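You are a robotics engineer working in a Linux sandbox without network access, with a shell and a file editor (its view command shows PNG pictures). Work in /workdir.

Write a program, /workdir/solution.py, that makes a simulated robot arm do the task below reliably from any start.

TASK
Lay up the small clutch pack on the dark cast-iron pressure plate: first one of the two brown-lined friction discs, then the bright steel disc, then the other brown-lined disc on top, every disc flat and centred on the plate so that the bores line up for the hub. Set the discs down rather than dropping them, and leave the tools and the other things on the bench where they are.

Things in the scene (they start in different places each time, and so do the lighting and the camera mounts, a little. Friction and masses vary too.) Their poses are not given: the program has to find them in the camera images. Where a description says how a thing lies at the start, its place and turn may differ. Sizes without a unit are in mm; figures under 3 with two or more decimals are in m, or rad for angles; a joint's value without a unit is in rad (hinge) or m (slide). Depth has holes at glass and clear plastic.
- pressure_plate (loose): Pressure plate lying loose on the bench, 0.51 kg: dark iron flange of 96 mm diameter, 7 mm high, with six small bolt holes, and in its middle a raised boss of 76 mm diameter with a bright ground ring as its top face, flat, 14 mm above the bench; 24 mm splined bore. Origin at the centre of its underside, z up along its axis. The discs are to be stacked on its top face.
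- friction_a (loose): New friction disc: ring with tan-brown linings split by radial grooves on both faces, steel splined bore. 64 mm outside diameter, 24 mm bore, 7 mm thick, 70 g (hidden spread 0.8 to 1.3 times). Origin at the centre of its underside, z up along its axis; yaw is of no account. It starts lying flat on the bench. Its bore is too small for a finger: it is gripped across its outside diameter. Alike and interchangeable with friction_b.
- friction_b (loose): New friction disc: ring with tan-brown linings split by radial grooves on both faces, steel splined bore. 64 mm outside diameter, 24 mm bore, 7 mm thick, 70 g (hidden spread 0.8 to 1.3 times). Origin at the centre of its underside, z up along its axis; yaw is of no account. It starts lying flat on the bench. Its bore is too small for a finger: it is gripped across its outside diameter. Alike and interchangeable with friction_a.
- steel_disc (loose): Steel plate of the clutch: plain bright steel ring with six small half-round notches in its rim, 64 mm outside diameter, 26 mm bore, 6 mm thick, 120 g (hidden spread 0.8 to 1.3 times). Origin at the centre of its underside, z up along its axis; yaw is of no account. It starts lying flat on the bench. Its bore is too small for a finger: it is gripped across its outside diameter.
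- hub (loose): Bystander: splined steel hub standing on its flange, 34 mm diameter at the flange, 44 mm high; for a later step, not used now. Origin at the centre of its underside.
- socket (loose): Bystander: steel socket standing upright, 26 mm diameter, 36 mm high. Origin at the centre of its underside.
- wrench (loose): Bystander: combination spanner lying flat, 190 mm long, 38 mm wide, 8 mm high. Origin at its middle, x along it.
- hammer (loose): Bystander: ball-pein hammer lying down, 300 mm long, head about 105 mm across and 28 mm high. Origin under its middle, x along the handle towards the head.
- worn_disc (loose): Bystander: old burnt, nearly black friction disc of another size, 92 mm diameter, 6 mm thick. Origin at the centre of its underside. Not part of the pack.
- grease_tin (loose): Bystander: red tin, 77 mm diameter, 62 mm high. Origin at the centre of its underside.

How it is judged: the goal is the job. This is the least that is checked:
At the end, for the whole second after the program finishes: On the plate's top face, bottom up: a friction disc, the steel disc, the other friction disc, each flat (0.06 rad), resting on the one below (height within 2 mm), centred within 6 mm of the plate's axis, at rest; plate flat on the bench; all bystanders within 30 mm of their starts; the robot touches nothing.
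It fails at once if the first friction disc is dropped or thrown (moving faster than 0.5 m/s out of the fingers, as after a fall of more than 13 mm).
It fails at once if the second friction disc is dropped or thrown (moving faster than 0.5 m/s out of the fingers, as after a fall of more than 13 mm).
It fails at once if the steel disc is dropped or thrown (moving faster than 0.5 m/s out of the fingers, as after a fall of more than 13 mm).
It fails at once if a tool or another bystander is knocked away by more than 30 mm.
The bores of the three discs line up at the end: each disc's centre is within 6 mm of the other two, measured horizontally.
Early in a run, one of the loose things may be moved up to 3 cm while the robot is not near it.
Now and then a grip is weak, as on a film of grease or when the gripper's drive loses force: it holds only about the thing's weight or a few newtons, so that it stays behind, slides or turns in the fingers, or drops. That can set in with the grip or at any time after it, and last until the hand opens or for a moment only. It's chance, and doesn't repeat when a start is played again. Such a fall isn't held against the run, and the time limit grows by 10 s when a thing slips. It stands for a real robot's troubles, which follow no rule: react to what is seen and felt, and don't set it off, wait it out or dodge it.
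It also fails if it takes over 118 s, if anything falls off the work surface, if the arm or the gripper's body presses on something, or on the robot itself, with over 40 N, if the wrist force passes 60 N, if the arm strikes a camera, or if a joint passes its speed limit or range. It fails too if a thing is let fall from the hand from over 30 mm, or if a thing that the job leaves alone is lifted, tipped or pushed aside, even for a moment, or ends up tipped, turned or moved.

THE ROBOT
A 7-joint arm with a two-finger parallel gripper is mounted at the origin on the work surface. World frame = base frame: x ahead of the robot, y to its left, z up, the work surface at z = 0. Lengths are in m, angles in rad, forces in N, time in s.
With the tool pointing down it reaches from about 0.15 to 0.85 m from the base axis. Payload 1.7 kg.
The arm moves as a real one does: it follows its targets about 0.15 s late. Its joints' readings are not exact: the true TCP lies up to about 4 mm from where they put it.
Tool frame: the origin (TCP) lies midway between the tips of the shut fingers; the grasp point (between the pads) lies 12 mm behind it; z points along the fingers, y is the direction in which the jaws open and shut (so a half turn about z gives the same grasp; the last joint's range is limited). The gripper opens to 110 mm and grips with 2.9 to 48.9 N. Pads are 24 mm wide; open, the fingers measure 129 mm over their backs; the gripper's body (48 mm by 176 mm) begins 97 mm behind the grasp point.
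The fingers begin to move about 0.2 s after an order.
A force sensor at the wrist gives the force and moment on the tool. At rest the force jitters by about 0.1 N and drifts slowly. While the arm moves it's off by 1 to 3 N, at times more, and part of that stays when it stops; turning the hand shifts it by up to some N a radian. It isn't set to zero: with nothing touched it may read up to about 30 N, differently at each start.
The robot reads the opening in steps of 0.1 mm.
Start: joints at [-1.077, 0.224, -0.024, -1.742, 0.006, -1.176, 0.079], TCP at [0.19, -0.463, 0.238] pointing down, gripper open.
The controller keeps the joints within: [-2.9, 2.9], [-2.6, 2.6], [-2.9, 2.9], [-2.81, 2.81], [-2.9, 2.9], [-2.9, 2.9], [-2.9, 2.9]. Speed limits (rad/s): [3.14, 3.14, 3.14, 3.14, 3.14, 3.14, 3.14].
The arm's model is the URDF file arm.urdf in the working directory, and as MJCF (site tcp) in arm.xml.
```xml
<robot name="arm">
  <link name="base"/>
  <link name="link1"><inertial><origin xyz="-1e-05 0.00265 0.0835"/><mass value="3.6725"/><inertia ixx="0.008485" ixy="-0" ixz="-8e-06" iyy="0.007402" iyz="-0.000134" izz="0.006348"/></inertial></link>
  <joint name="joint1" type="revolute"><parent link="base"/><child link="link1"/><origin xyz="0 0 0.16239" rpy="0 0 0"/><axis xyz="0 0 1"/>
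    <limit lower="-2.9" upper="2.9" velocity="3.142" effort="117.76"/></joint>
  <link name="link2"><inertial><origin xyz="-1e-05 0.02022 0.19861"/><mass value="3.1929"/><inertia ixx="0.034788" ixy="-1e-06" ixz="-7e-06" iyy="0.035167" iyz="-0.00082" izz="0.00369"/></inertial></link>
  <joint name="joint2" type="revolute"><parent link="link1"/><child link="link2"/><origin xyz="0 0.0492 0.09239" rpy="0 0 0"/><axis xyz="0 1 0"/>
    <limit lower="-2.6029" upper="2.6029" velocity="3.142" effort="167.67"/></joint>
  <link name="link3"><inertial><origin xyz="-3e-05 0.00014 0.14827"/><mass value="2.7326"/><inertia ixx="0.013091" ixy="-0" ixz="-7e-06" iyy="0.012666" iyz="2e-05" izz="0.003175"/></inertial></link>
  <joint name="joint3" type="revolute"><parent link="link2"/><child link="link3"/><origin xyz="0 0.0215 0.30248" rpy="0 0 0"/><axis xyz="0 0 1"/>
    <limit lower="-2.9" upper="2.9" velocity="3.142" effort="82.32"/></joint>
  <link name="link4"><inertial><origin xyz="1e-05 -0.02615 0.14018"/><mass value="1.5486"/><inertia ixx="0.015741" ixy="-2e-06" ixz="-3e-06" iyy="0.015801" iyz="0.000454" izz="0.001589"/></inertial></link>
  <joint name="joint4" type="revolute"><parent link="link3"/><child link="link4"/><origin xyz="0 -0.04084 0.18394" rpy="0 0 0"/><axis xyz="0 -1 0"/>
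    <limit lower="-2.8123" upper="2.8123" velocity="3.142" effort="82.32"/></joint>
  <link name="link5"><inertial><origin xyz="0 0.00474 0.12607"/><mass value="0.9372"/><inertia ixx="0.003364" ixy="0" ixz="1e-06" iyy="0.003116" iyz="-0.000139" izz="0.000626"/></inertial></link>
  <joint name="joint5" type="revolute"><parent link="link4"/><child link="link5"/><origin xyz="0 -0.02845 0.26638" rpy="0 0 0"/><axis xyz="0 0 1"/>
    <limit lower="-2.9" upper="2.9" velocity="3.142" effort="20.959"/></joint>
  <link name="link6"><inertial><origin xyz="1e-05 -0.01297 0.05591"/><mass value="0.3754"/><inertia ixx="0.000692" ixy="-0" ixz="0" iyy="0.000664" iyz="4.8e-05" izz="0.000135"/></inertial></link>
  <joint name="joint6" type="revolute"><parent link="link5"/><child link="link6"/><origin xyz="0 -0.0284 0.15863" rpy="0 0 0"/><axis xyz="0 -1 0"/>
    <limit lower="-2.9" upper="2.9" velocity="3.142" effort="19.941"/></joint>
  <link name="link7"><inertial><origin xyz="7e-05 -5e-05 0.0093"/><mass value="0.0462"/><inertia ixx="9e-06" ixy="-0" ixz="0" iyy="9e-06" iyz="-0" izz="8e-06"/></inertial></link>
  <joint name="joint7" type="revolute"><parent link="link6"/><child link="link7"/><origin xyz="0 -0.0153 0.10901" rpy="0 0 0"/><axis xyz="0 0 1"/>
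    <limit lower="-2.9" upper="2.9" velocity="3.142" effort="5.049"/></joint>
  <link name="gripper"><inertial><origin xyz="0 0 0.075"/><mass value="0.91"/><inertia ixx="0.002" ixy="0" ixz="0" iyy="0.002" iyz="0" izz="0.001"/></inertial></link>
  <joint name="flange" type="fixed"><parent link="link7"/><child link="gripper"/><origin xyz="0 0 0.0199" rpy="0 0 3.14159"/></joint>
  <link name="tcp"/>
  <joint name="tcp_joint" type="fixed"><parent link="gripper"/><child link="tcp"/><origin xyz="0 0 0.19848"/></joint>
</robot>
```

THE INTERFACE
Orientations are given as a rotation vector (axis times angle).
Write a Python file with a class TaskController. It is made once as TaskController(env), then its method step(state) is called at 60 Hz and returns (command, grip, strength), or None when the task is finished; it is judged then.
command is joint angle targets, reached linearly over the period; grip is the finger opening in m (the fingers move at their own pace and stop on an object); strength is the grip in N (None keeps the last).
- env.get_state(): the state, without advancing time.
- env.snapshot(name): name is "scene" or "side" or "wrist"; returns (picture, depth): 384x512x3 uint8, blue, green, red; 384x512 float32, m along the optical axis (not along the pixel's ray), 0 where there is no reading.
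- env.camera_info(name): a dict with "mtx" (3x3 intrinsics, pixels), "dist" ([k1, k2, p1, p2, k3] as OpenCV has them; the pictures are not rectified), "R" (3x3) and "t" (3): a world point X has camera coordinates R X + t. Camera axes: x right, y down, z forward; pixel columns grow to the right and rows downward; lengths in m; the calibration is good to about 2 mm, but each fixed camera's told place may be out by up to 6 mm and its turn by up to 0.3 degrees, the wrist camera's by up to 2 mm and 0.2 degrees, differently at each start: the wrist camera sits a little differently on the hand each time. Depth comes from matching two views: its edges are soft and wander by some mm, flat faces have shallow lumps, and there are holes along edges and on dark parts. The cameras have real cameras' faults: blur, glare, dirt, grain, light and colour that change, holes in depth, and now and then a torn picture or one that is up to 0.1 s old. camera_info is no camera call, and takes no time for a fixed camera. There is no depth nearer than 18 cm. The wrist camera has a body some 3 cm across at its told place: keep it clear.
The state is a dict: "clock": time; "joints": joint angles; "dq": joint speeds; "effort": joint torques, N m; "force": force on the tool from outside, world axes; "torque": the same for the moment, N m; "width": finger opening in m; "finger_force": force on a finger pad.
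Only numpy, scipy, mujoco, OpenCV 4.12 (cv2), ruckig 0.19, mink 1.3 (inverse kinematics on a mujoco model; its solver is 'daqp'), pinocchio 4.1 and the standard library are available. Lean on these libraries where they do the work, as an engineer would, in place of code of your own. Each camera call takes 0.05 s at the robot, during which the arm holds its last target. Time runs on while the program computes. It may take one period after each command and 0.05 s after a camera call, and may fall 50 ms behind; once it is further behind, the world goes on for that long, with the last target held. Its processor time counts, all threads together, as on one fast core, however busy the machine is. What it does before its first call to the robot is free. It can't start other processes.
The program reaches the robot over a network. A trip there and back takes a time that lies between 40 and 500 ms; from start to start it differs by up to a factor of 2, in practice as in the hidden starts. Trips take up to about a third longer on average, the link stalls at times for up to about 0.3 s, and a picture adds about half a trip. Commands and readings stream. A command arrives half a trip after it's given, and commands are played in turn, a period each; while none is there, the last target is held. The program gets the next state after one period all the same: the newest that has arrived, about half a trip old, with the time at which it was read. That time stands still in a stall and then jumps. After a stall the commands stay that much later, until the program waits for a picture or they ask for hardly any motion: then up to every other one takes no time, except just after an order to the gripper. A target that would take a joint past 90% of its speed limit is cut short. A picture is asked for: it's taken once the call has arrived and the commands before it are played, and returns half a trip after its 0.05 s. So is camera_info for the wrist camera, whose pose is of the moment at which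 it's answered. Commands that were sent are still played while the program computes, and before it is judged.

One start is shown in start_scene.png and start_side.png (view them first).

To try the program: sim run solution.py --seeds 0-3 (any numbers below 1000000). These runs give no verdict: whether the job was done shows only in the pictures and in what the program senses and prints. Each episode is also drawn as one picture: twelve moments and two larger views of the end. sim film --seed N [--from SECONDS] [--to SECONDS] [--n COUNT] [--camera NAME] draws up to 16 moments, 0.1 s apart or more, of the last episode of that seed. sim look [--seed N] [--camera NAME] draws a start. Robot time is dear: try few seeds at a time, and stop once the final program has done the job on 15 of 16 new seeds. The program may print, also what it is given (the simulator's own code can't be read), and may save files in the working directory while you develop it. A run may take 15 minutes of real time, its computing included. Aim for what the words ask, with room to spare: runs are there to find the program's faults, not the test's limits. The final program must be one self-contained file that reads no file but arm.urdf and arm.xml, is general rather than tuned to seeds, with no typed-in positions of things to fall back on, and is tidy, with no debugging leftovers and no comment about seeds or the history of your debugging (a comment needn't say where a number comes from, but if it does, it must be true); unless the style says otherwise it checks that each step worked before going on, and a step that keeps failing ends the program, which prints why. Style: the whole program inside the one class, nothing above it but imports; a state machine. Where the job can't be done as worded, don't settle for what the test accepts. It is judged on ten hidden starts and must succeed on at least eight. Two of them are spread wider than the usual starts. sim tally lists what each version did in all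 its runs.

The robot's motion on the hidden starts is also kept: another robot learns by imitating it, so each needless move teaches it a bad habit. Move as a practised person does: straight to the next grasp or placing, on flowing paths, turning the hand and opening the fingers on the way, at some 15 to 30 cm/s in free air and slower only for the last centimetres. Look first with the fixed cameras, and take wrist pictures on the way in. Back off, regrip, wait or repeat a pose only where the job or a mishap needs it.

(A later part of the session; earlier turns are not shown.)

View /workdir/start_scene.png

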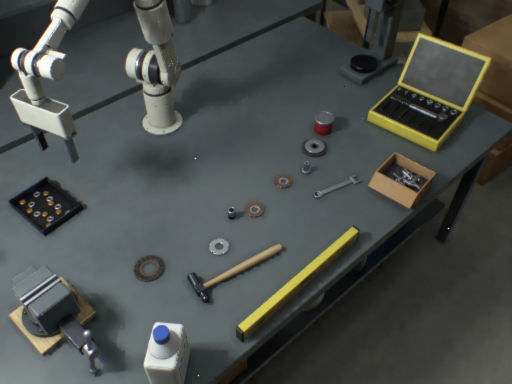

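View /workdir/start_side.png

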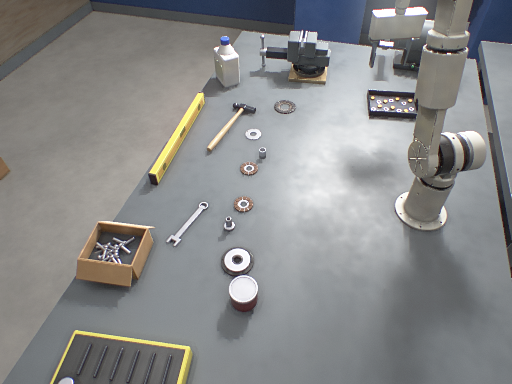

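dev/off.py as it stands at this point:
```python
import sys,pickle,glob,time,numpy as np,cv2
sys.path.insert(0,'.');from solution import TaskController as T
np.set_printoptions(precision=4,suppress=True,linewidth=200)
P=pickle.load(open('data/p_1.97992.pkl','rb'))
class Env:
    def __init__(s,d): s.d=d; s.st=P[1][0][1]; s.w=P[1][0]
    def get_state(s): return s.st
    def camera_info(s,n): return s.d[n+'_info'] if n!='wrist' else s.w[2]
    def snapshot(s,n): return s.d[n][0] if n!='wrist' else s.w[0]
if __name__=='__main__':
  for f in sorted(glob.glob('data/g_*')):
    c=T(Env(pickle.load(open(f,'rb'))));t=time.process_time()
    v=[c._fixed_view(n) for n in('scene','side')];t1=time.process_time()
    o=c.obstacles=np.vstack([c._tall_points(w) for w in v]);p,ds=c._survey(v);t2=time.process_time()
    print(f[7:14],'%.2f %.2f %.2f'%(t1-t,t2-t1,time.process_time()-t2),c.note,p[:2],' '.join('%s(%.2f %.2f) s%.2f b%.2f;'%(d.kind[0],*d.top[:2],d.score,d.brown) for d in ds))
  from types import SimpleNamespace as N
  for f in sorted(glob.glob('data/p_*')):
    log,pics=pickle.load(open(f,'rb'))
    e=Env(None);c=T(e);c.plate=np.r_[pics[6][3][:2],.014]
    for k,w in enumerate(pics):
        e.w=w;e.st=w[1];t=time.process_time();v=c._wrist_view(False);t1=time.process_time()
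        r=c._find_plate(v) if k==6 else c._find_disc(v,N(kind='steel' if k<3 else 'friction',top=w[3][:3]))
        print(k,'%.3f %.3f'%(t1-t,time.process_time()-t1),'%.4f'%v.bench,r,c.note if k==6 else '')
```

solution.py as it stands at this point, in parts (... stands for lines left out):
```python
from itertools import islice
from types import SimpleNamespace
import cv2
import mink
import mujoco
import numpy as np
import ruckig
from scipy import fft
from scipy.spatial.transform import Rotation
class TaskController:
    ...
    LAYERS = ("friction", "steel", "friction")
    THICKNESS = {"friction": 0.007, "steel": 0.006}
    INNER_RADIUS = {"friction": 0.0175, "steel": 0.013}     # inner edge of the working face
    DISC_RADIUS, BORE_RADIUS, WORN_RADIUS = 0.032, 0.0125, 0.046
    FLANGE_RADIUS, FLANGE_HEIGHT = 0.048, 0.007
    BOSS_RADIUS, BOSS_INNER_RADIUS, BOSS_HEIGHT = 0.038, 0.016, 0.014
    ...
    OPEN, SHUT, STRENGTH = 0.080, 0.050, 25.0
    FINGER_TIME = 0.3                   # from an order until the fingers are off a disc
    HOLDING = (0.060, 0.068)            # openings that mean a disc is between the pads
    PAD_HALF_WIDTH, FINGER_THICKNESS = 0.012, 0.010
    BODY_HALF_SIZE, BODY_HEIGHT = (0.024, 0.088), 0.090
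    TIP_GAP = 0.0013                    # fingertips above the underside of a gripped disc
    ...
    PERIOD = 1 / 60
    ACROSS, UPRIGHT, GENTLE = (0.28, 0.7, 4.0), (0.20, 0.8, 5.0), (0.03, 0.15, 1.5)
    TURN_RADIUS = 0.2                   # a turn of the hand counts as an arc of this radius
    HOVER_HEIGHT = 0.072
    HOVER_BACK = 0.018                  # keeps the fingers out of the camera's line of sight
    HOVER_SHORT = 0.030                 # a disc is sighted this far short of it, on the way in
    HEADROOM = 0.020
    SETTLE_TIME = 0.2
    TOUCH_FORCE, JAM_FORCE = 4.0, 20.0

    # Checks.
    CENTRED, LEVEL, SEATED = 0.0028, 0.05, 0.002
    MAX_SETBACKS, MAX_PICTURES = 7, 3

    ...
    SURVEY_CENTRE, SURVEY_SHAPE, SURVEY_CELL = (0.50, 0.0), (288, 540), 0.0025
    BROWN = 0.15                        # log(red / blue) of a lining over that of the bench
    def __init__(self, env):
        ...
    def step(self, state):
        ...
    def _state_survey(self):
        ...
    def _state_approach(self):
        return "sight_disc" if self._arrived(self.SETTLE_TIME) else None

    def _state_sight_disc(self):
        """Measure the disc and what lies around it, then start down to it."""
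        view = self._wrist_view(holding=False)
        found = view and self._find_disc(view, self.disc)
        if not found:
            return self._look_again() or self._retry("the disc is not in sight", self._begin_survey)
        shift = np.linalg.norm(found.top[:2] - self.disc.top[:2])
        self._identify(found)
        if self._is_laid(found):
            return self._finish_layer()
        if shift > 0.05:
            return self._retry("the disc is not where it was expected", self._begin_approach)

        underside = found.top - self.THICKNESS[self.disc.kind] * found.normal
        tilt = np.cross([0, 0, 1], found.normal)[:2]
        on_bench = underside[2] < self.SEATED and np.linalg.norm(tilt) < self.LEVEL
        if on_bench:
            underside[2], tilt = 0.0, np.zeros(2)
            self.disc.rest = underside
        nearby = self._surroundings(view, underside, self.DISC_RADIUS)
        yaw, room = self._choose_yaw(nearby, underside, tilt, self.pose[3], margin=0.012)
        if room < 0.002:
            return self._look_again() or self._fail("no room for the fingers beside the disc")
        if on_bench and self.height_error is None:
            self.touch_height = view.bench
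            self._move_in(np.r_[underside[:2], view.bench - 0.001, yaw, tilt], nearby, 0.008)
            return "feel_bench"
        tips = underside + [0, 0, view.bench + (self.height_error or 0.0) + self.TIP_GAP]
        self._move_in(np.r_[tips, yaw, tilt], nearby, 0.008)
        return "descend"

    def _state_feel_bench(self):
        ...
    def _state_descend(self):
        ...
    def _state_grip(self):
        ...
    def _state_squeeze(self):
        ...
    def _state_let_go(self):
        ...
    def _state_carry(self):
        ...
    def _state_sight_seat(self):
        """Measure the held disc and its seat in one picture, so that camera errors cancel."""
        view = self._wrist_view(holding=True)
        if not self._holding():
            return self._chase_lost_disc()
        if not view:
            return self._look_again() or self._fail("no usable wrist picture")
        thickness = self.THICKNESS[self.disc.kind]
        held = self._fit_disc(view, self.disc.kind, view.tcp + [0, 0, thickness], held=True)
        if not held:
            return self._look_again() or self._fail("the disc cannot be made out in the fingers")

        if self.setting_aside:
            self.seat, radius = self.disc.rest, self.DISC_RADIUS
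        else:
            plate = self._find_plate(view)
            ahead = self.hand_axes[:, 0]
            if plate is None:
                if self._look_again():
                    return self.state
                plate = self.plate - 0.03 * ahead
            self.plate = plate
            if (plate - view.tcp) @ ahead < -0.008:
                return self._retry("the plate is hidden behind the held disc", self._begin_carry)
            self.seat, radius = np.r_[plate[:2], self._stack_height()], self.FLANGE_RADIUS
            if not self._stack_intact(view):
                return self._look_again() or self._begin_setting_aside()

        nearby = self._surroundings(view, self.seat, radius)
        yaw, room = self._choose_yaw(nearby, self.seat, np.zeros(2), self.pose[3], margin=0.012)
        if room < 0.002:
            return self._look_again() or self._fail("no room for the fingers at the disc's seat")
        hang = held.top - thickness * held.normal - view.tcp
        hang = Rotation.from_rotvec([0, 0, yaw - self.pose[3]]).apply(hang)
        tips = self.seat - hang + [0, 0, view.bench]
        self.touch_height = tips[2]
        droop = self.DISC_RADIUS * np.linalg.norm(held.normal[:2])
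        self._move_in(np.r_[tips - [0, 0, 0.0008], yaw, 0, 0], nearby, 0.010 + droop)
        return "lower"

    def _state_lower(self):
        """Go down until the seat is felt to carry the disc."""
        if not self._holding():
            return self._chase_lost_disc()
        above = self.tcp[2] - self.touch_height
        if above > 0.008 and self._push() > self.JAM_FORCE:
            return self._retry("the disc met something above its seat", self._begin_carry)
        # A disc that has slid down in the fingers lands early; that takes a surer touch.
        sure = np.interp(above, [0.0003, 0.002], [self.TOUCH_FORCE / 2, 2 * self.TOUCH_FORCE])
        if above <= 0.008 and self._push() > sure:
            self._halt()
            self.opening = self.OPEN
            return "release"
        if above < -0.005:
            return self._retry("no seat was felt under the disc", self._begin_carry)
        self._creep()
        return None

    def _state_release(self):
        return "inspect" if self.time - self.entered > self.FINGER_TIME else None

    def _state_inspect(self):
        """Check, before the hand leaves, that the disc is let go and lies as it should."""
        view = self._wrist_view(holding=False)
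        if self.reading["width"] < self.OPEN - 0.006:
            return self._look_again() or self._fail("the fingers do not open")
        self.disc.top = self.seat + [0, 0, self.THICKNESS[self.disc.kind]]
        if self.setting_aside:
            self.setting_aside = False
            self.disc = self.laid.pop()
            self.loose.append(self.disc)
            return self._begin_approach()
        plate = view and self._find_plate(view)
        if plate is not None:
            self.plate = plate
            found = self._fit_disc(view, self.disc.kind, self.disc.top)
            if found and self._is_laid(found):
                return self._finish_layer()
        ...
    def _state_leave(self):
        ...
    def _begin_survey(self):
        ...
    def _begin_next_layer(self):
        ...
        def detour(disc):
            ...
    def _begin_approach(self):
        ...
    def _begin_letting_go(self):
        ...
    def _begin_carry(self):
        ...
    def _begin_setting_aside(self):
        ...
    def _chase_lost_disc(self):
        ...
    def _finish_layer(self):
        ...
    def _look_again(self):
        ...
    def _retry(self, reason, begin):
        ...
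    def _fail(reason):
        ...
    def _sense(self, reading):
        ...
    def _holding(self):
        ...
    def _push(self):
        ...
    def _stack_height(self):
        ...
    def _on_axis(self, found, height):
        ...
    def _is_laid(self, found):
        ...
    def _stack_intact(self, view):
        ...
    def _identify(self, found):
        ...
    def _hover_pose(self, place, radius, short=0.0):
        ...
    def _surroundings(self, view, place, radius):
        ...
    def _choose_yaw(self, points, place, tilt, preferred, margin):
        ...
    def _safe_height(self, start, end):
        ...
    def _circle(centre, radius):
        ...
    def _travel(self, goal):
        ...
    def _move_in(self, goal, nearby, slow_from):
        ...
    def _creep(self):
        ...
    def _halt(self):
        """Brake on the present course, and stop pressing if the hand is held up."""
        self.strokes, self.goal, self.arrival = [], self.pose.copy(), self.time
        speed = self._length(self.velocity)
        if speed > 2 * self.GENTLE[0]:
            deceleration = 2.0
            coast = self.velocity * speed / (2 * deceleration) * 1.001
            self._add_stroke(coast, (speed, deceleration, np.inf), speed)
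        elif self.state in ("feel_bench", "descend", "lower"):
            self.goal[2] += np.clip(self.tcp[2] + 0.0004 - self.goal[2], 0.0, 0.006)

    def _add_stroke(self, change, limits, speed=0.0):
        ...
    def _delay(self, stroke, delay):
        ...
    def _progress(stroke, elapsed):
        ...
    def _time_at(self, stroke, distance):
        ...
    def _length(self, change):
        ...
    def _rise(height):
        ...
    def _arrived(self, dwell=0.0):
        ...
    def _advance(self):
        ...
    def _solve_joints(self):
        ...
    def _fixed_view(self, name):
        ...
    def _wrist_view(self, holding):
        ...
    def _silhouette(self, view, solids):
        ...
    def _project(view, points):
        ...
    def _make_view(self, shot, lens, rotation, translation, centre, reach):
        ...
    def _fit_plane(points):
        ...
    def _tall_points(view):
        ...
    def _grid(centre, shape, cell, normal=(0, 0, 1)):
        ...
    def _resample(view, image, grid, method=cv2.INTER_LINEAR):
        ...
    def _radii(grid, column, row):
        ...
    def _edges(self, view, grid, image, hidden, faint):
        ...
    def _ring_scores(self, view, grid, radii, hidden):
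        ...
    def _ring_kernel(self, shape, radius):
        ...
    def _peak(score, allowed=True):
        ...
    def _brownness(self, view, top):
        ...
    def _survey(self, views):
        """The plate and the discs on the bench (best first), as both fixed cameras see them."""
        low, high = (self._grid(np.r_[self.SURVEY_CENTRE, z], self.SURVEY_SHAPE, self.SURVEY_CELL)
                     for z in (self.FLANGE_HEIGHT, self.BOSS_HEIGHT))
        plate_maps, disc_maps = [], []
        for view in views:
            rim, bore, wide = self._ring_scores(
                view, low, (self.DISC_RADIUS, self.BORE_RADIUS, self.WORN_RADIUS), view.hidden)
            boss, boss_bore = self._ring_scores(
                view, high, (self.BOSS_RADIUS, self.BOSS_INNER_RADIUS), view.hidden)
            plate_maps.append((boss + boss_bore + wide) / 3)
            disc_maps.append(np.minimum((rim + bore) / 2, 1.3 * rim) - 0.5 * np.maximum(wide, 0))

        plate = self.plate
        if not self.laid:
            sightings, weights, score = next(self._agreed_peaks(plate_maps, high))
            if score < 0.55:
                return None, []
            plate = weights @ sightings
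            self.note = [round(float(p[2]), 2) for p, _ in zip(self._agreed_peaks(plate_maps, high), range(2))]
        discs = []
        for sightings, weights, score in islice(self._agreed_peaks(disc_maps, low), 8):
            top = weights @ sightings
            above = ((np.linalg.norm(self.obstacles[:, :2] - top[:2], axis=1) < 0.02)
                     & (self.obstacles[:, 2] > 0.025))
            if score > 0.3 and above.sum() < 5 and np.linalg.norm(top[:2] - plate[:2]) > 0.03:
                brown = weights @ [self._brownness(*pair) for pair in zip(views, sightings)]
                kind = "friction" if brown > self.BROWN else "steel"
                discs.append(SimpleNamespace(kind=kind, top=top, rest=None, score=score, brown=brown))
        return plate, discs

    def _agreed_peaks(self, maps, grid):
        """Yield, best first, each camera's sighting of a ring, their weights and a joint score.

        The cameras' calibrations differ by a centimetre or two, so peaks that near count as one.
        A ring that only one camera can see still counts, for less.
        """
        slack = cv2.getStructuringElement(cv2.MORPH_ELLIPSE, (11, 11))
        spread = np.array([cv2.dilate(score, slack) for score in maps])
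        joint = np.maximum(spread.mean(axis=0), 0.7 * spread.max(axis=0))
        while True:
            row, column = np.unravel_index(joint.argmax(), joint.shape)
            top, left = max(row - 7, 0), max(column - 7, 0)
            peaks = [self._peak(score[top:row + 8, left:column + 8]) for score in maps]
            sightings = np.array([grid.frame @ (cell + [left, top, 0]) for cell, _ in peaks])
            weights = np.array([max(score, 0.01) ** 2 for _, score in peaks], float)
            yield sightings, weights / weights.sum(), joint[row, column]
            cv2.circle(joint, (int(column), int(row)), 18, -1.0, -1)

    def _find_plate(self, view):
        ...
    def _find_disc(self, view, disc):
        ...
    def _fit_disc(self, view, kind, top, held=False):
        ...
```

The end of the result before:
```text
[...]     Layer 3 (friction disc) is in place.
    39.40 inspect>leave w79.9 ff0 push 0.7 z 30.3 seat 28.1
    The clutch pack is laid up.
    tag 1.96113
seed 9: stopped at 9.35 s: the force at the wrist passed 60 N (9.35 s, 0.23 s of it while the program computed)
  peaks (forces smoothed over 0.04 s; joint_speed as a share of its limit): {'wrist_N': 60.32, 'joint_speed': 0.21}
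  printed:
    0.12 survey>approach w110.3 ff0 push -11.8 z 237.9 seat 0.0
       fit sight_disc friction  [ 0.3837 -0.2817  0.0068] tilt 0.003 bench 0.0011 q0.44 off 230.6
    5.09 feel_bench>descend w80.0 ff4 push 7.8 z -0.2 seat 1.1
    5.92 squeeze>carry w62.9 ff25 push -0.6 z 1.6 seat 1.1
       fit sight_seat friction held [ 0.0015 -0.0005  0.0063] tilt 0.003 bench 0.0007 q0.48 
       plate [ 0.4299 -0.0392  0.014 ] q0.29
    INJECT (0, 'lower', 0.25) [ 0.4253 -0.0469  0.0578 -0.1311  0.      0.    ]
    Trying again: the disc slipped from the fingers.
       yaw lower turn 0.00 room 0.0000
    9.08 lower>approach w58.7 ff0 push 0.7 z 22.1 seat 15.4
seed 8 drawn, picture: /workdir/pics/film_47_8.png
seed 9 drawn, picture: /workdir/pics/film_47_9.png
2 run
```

```bash
cd /workdir; python3 - <<'E'
s=open('solution.py').read()
def rep(a,b,n=1):
    global s
    assert s.count(a)==n,(a,s.count(a)); s=s.replace(a,b)
a=s.index('    def _state_lower');b=s.index('    def _state_release')
s=s[:a]+'''    def _state_lower(self):
        """Hold back the last millimetres until the disc is known to have come down in the hand.

        Fingers that have lost it close, and would be driven onto it before the news arrives.
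        """
        if not self._holding():
            return self._chase_lost_disc()
        above = self.tcp[2] - self.touch_height
        if above > 0.008 and self._push() > self.JAM_FORCE:
            return self._retry("the disc met something above its seat", self._begin_carry)
        if above <= 0.008 and self._push() > 2 * self.TOUCH_FORCE:
            return "touch_down"             # it has slid down in the fingers and lands early
        if above < 2 * self.LAST_BIT:
            self._add_stroke(self._rise(-self.LAST_BIT - self.PRESS), self.UPRIGHT)
            return "touch_down"
        return None

    def _state_touch_down(self):
        """Let go once the seat is felt to carry the disc."""
        if not self._holding():
            return self._chase_lost_disc()
        above = self.tcp[2] - self.touch_height
        sure = np.interp(above, [0.0003, 0.002], [self.TOUCH_FORCE / 2, 2 * self.TOUCH_FORCE])
        if self._push() > sure:
            self._halt()
            self.opening = self.OPEN
            return "release"
        if above < -0.005:
            return self._retry("no seat was felt under the disc", self._begin_carry)
        self._creep()
        return None

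'''+s[b:]
rep("tips - [0, 0, 0.0008], yaw, 0, 0], nearby, 0.010 + droop)","tips + [0, 0, self.LAST_BIT], yaw, 0, 0], nearby, 0.008 + droop)")
rep("view.bench - 0.001,","view.bench - self.PRESS,")
rep('''    SETTLE_TIME''','''    LAST_BIT = 0.0025                   # of a placing, sent only when all is seen to be well
    PRESS = 0.001                       # a touch is aimed this far past the surface
    SETTLE_TIME''')
rep('("feel_bench", "descend", "lower")','("feel_bench", "descend", "lower", "touch_down")')
a=s.index('            sightings, weights, score = next(');b=s.index('        discs = []')
s=s[:a]+'''            rings = islice(self._agreed_peaks(views, plate_maps, high), 4)
            plates = [ring for ring in rings if ring.score > 0.5 and not ring.brown]
            self.note = [round(float(p.score), 2) for p in plates]
            if not plates:
                return None, []
            plate = plates[0].top
'''+s[b:]
rep('''        for sightings, weights, score in islice(self._agreed_peaks(disc_maps, low), 8):
            top = weights @ sightings
            above = ((np.linalg.norm(self.obstacles[:, :2] - top[:2], axis=1) < 0.02)
                     & (self.obstacles[:, 2] > 0.025))
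            if score > 0.3 and above.sum() < 5 and np.linalg.norm(top[:2] - plate[:2]) > 0.03:
                brown = weights @ [self._brownness(*pair) for pair in zip(views, sightings)]
                kind = "friction" if brown > self.BROWN else "steel"
                discs.append(SimpleNamespace(kind=kind, top=top, rest=None, score=score, brown=brown))
''','''        for ring in islice(self._agreed_peaks(views, disc_maps, low), 8):
            near = np.linalg.norm(self.obstacles[:, :2] - ring.top[:2], axis=1) < 0.02
            tall = np.count_nonzero(self.obstacles[near, 2] > 0.025) >= 5
            if ring.score > 0.3 and not tall and np.linalg.norm(ring.top[:2] - plate[:2]) > 0.03:
                kind = "friction" if ring.brown else "steel"
                discs.append(SimpleNamespace(kind=kind, top=ring.top, rest=None, score=ring.score, brown=0))
''')
rep('''    def _agreed_peaks(self, maps, grid):
        """Yield, best first, each camera's sighting of a ring, their weights and a joint score.
''','''    def _agreed_peaks(self, views, maps, grid):
        """Yield the rings in the cameras' score maps, best first, with their place and colour.
''')
rep('''            yield sightings, weights / weights.sum(), joint[row, column]
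''','''            weights /= weights.sum()
            brown = weights @ [self._brownness(*pair) for pair in zip(views, sightings)]
            yield SimpleNamespace(top=weights @ sightings, score=joint[row, column],
                                  brown=brown > self.BROWN)
''')
open('solution.py','w').write(s)
E
OMP_NUM_THREADS=1 python3 dev/off.py | cut -c1-200 | head -24
python3 dev/mk.py "[(0,'lower',0.25),(1,'lower',0.35),(2,'lower',0.1)]"; sim run dev/run.py --seeds 9-10 | grep -v "held\|plate \["
```

```text
1.93143 0.03 0.24 0.00 [0.84] [ 0.5731 -0.1128] s(0.54 -0.25) s0.72 b0.00; f(0.57 0.27) s0.63 b0.00; f(0.55 0.12) s0.61 b0.00;
1.93627 0.02 0.23 0.00 [0.85] [0.5496 0.2285] s(0.49 -0.25) s0.76 b0.00; f(0.46 -0.07) s0.65 b0.00; f(0.63 -0.14) s0.58 b0.00; s(0.76 -0.39) s0.35 b0.00;
1.94057 0.02 0.23 0.00 [0.83] [ 0.6507 -0.0864] f(0.54 0.08) s0.62 b0.00; f(0.45 -0.22) s0.59 b0.00; s(0.59 0.40) s0.56 b0.00;
1.94301 0.02 0.21 0.00 [0.86, 0.58] [0.5772 0.1455] s(0.58 -0.34) s0.78 b0.00; f(0.54 0.28) s0.61 b0.00; f(0.45 -0.09) s0.57 b0.00;
1.94325 0.02 0.19 0.00 [0.84, 0.52] [ 0.4797 -0.0314] s(0.61 0.19) s0.79 b0.00; f(0.50 -0.34) s0.59 b0.00; f(0.72 0.00) s0.59 b0.00;
1.94358 0.02 0.19 0.00 [0.82] [0.5287 0.2578] s(0.70 0.04) s0.71 b0.00; f(0.50 0.02) s0.58 b0.00; f(0.49 -0.13) s0.52 b0.00;
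1.94444 0.02 0.17 0.00 [0.7] [ 0.4296 -0.0086] s(0.54 0.24) s0.61 b0.00; f(0.56 -0.02) s0.48 b0.00; f(0.47 -0.33) s0.37 b0.00;
1.95282 0.01 0.12 0.00 [0.71] [ 0.4536 -0.0132] s(0.40 -0.30) s0.57 b0.00; f(0.68 0.03) s0.51 b0.00; f(0.53 0.29) s0.51 b0.00;
1.95303 0.01 0.12 0.00 [0.84] [ 0.4387 -0.0577] s(0.66 -0.10) s0.68 b0.00; f(0.50 0.16) s0.60 b0.00; f(0.38 -0.28) s0.57 b0.00; s(0.71 -0.39) s0.34 b0.00;
1.95356 0.01 0.12 0.00 [0.83, 0.55, 0.51] [ 0.6717 -0.0343] s(0.55 0.07) s0.79 b0.00; f(0.50 0.39) s0.69 b0.00; f(0.52 -0.41) s0.51 b0.00;
1.95828 0.01 0.12 0.00 [0.72] [0.4    0.3277] s(0.65 0.06) s0.63 b0.00; f(0.51 0.07) s0.61 b0.00; f(0.47 -0.29) s0.54 b0.00; s(0.79 -0.41) s0.31 b0.00;
1.95873 0.01 0.13 0.00 [0.84, 0.6] [0.5431 0.0203] s(0.67 -0.13) s0.78 b0.00; f(0.59 0.23) s0.58 b0.00; f(0.51 -0.17) s0.53 b0.00; s(0.72 -0.42) s0.31 b0.00;
1.96053 0.01 0.12 0.00 [0.82] [0.4517 0.0869] s(0.47 0.33) s0.60 b0.00; f(0.61 0.04) s0.59 b0.00; f(0.63 -0.31) s0.52 b0.00;
1.96081 0.01 0.12 0.00 [0.62] [ 0.5767 -0.2847] f(0.55 0.03) s0.49 b0.00; f(0.61 -0.08) s0.48 b0.00; s(0.45 0.36) s0.47 b0.00;
1.96113 0.01 0.18 0.00 [0.84] [0.4118 0.2592] s(0.62 0.08) s0.78 b0.00; f(0.49 -0.08) s0.59 b0.00; f(0.56 -0.24) s0.58 b0.00; s(0.76 -0.39) s0.38 b0.00;
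1.96186 0.02 0.19 0.00 [0.86, 0.55] [0.6049 0.0268] s(0.50 -0.07) s0.77 b0.00; f(0.46 -0.35) s0.55 b0.00; f(0.45 0.19) s0.51 b0.00; s(0.71 -0.40) s0.37 b0.00;
1.96241 0.01 0.21 0.00 [0.8] [ 0.6833 -0.0245] s(0.49 0.27) s0.79 b0.00; f(0.51 -0.03) s0.59 b0.00; f(0.50 -0.26) s0.52 b0.00;
1.97340 0.02 0.23 0.00 [0.83] [ 0.4462 -0.0942] s(0.70 0.03) s0.76 b0.00; f(0.43 0.40) s0.58 b0.00; f(0.57 -0.29) s0.57 b0.00;
1.97452 0.02 0.23 0.00 [0.87, 0.58] [0.5991 0.0246] s(0.53 -0.17) s0.76 b0.00; f(0.44 -0.03) s0.57 b0.00; f(0.45 0.28) s0.52 b0.00;
1.97509 0.02 0.22 0.00 [0.81] [0.5713 0.3358] s(0.65 0.02) s0.79 b0.00; f(0.55 0.09) s0.59 b0.00; f(0.57 -0.28) s0.51 b0.00;
1.97671 0.01 0.12 0.00 [0.79] [ 0.5738 -0.0417] s(0.57 0.23) s0.71 b0.00; f(0.63 0.09) s0.54 b0.00; f(0.39 -0.30) s0.53 b0.00;
1.97985 0.01 0.12 0.00 [0.82] [0.4278 0.0517] f(0.56 0.05) s0.61 b0.00; s(0.52 -0.25) s0.59 b0.00; f(0.55 0.33) s0.59 b0.00;
1.97992 0.01 0.13 0.00 [0.82] [0.4213 0.1437] f(0.45 0.34) s0.67 b0.00; s(0.67 0.08) s0.64 b0.00; f(0.59 -0.21) s0.56 b0.00;
1.98343 0.01 0.12 0.00 [0.7] [ 0.4656 -0.0529] s(0.69 0.03) s0.59 b0.00; f(0.46 -0.25) s0.48 b0.00; f(0.44 0.33) s0.46 b0.00;
seed 9: ran (39.66 s, 0.16 s of it while the program computed)
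  peaks (forces smoothed over 0.04 s; joint_speed as a share of its limit): {'wrist_N': 28.29, 'joint_speed': 0.25}
  printed:
    0.12 survey>approach w110.3 ff0 push -11.8 z 237.9 seat 0.0
       fit sight_disc friction  [ 0.3837 -0.2818  0.0068] tilt 0.003 bench 0.0011 q0.45 off 231.0
    5.00 feel_bench>descend w80.0 ff3 push 5.9 z -0.2 seat 1.1
    5.83 squeeze>carry w62.9 ff25 push -0.7 z 1.5 seat 1.1
    INJECT (0, 'lower', 0.25) [ 0.4253 -0.0467  0.0579 -0.1305  0.      0.    ]
    Trying again: the disc slipped from the fingers.
       yaw lower turn 0.00 room 0.0000
    8.97 lower>approach w59.8 ff0 push 0.2 z 23.5 seat 15.4
       fit sight_disc friction  [ 0.4291 -0.04    0.0208] tilt 0.003 bench 0.0013 q0.42 off 1.0
    Layer 1 (friction disc) is in place.
    10.28 sight_disc>approach w80.0 ff0 push 0.8 z 71.7 seat 15.4
       fit sight_disc steel  [ 0.667  -0.0953  0.006 ] tilt 0.004 bench 0.0016 q0.56 off 243.6
    12.33 sight_disc>descend w80.0 ff0 push 0.0 z 72.4 seat 15.4
    14.03 squeeze>carry w62.7 ff25 push 0.3 z 1.9 seat 15.4
       fit sight_seat friction  [ 0.4292 -0.04    0.0204] tilt 0.016 bench 0.0011 q0.37 off 1.1
    INJECT (1, 'lower', 0.35) [ 0.4264 -0.0388  0.0485 -0.0912  0.      0.    ]
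    Trying again: the disc slipped from the fingers.
       yaw lower turn 0.00 room 0.0000
    17.46 lower>approach w58.7 ff0 push 2.1 z 28.2 seat 22.9
       fit sight_disc steel  [ 0.426 -0.039  0.027] tilt 0.004 bench 0.0013 q0.47 off 3.6
    18.75 sight_disc>descend w80.0 ff0 push 0.0 z 71.9 seat 22.9
    20.27 squeeze>carry w62.9 ff26 push 0.6 z 22.4 seat 22.9
       fit sight_seat friction  [ 0.4285 -0.0404  0.0206] tilt 0.013 bench 0.0013 q0.39 off 1.6
    23.24 touch_down>release w62.8 ff25 push 8.4 z 22.4 seat 22.6
       fit inspect steel  [ 0.4299 -0.0393  0.027 ] tilt 0.002 bench 0.0011 q0.35 off 0.2
    Layer 2 (steel disc) is in place.
    23.98 inspect>approach w79.9 ff0 push 1.5 z 22.3 seat 22.6
       fit sight_disc friction  [0.5037 0.1583 0.0067] tilt 0.001 bench 0.0013 q0.46 off 210.9
    25.98 sight_disc>descend w80.0 ff0 push 0.0 z 72.2 seat 22.6
    27.81 squeeze>carry w62.9 ff25 push 0.8 z 1.5 seat 22.6
       fit sight_seat steel  [ 0.4294 -0.039   0.0269] tilt 0.003 bench 0.0014 q0.27 off 0.5
    INJECT (2, 'lower', 0.1) [ 0.4128 -0.0377  0.0717 -0.0911  0.      0.    ]
    Trying again: the disc slipped from the fingers.
       yaw lower turn 0.00 room 0.0000
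    30.97 lower>approach w58.7 ff0 push 0.6 z 43.2 seat 28.9
       fit sight_disc friction  [ 0.42   -0.0391  0.0338] tilt 0.004 bench 0.0013 q0.41 off 9.8
    32.24 sight_disc>descend w80.0 ff0 push 0.0 z 71.9 seat 28.9
    33.74 squeeze>carry w63.0 ff25 push 1.1 z 28.3 seat 28.9
       fit sight_seat steel  [ 0.4285 -0.0393  0.0269] tilt 0.006 bench 0.0014 q0.26 off 1.2
    36.73 touch_down>release w62.9 ff25 push 7.6 z 28.3 seat 28.7
       fit inspect friction  [ 0.4294 -0.0393  0.0338] tilt 0.005 bench 0.0011 q0.33 off 0.1
    Layer 3 (friction disc) is in place.
    37.46 inspect>leave w79.9 ff0 push 0.9 z 28.2 seat 28.7
    The clutch pack is laid up.
    tag 1.95303
seed 10: ran (37.19 s, 0.31 s of it while the program computed)
  peaks (forces smoothed over 0.04 s; joint_speed as a share of its limit): {'wrist_N': 14.78, 'joint_speed': 0.25}
  printed:
    0.16 survey>approach w110.3 ff0 push 15.9 z 237.9 seat 0.0
       fit sight_disc friction  [ 0.4979 -0.2616  0.0067] tilt 0.004 bench -0.0013 q0.44 off 301.2
    5.47 feel_bench>descend w80.0 ff6 push 9.3 z -0.2 seat -1.3
    6.38 squeeze>carry w63.0 ff26 push -0.7 z 1.7 seat -1.3
    INJECT (0, 'lower', 0.25) [ 0.6739 -0.024   0.0579 -0.0353  0.      0.    ]
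    Trying again: the disc slipped from the fingers.
       yaw lower turn 0.00 room 0.0000
    9.95 lower>approach w59.8 ff0 push 0.4 z 24.0 seat 15.6
       fit sight_disc friction  [ 0.6803 -0.0213  0.0208] tilt 0.004 bench -0.0013 q0.44 off 1.7
    Layer 1 (friction disc) is in place.
    11.38 sight_disc>approach w80.0 ff0 push 0.4 z 71.9 seat 15.6
       fit sight_disc steel  [0.4718 0.2858 0.0061] tilt 0.002 bench -0.0012 q0.63 off 372.8
    13.85 sight_disc>descend w80.0 ff0 push 0.0 z 72.0 seat 15.6
    15.65 squeeze>carry w62.9 ff26 push 0.5 z 1.5 seat 15.6
       fit sight_seat friction  [ 0.681  -0.0219  0.0209] tilt 0.005 bench -0.0014 q0.40 off 1.5
    INJECT (1, 'lower', 0.35) [ 0.6777 -0.0245  0.049  -0.0334  0.      0.    ]
    Trying again: the disc slipped from the fingers.
       yaw lower turn 0.00 room 0.0000
    19.59 lower>approach w58.7 ff0 push 1.0 z 28.2 seat 22.3
       fit sight_disc steel  [ 0.679  -0.0241  0.0271] tilt 0.003 bench -0.0014 q0.42 off 2.3
    Layer 2 (steel disc) is in place.
    21.02 sight_disc>approach w80.0 ff0 push 0.9 z 72.0 seat 22.3
       fit sight_disc friction  [ 0.5042 -0.0268  0.0068] tilt 0.006 bench -0.0014 q0.46 off 177.0
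    22.97 sight_disc>descend w80.0 ff0 push 0.0 z 71.7 seat 22.3
    24.67 squeeze>carry w63.0 ff26 push 1.2 z 1.4 seat 22.3
       fit sight_seat steel  [ 0.6799 -0.0245  0.0272] tilt 0.005 bench -0.0012 q0.26 off 2.1
    INJECT (2, 'lower', 0.1) [ 0.6642 -0.0229  0.0715 -0.0343  0.      0.    ]
    Trying again: the disc slipped from the fingers.
       yaw lower turn 0.00 room 0.0000
    27.62 lower>approach w59.8 ff0 push 0.2 z 42.9 seat 28.4
       fit sight_disc friction  [ 0.6694 -0.0225  0.0338] tilt 0.003 bench -0.0013 q0.37 off 11.9
    29.03 sight_disc>descend w80.0 ff0 push 0.0 z 72.0 seat 28.4
    30.63 squeeze>carry w62.9 ff25 push 1.1 z 28.2 seat 28.4
       fit none sight_seat [ 0.6804 -0.0234  0.027 ]
    34.02 touch_down>release w62.9 ff25 push 6.7 z 28.2 seat 28.4
       fit inspect friction  [ 0.6804 -0.0236  0.0339] tilt 0.000 bench -0.0014 q0.35 off 0.5
    Layer 3 (friction disc) is in place.
    34.90 inspect>leave w79.9 ff0 push 1.3 z 28.0 seat 28.4
    The clutch pack is laid up.
    tag 1.96241
seed 9 drawn, picture: /workdir/pics/film_49_9.png
seed 10 drawn, picture: /workdir/pics/film_49_10.png
2 run
```

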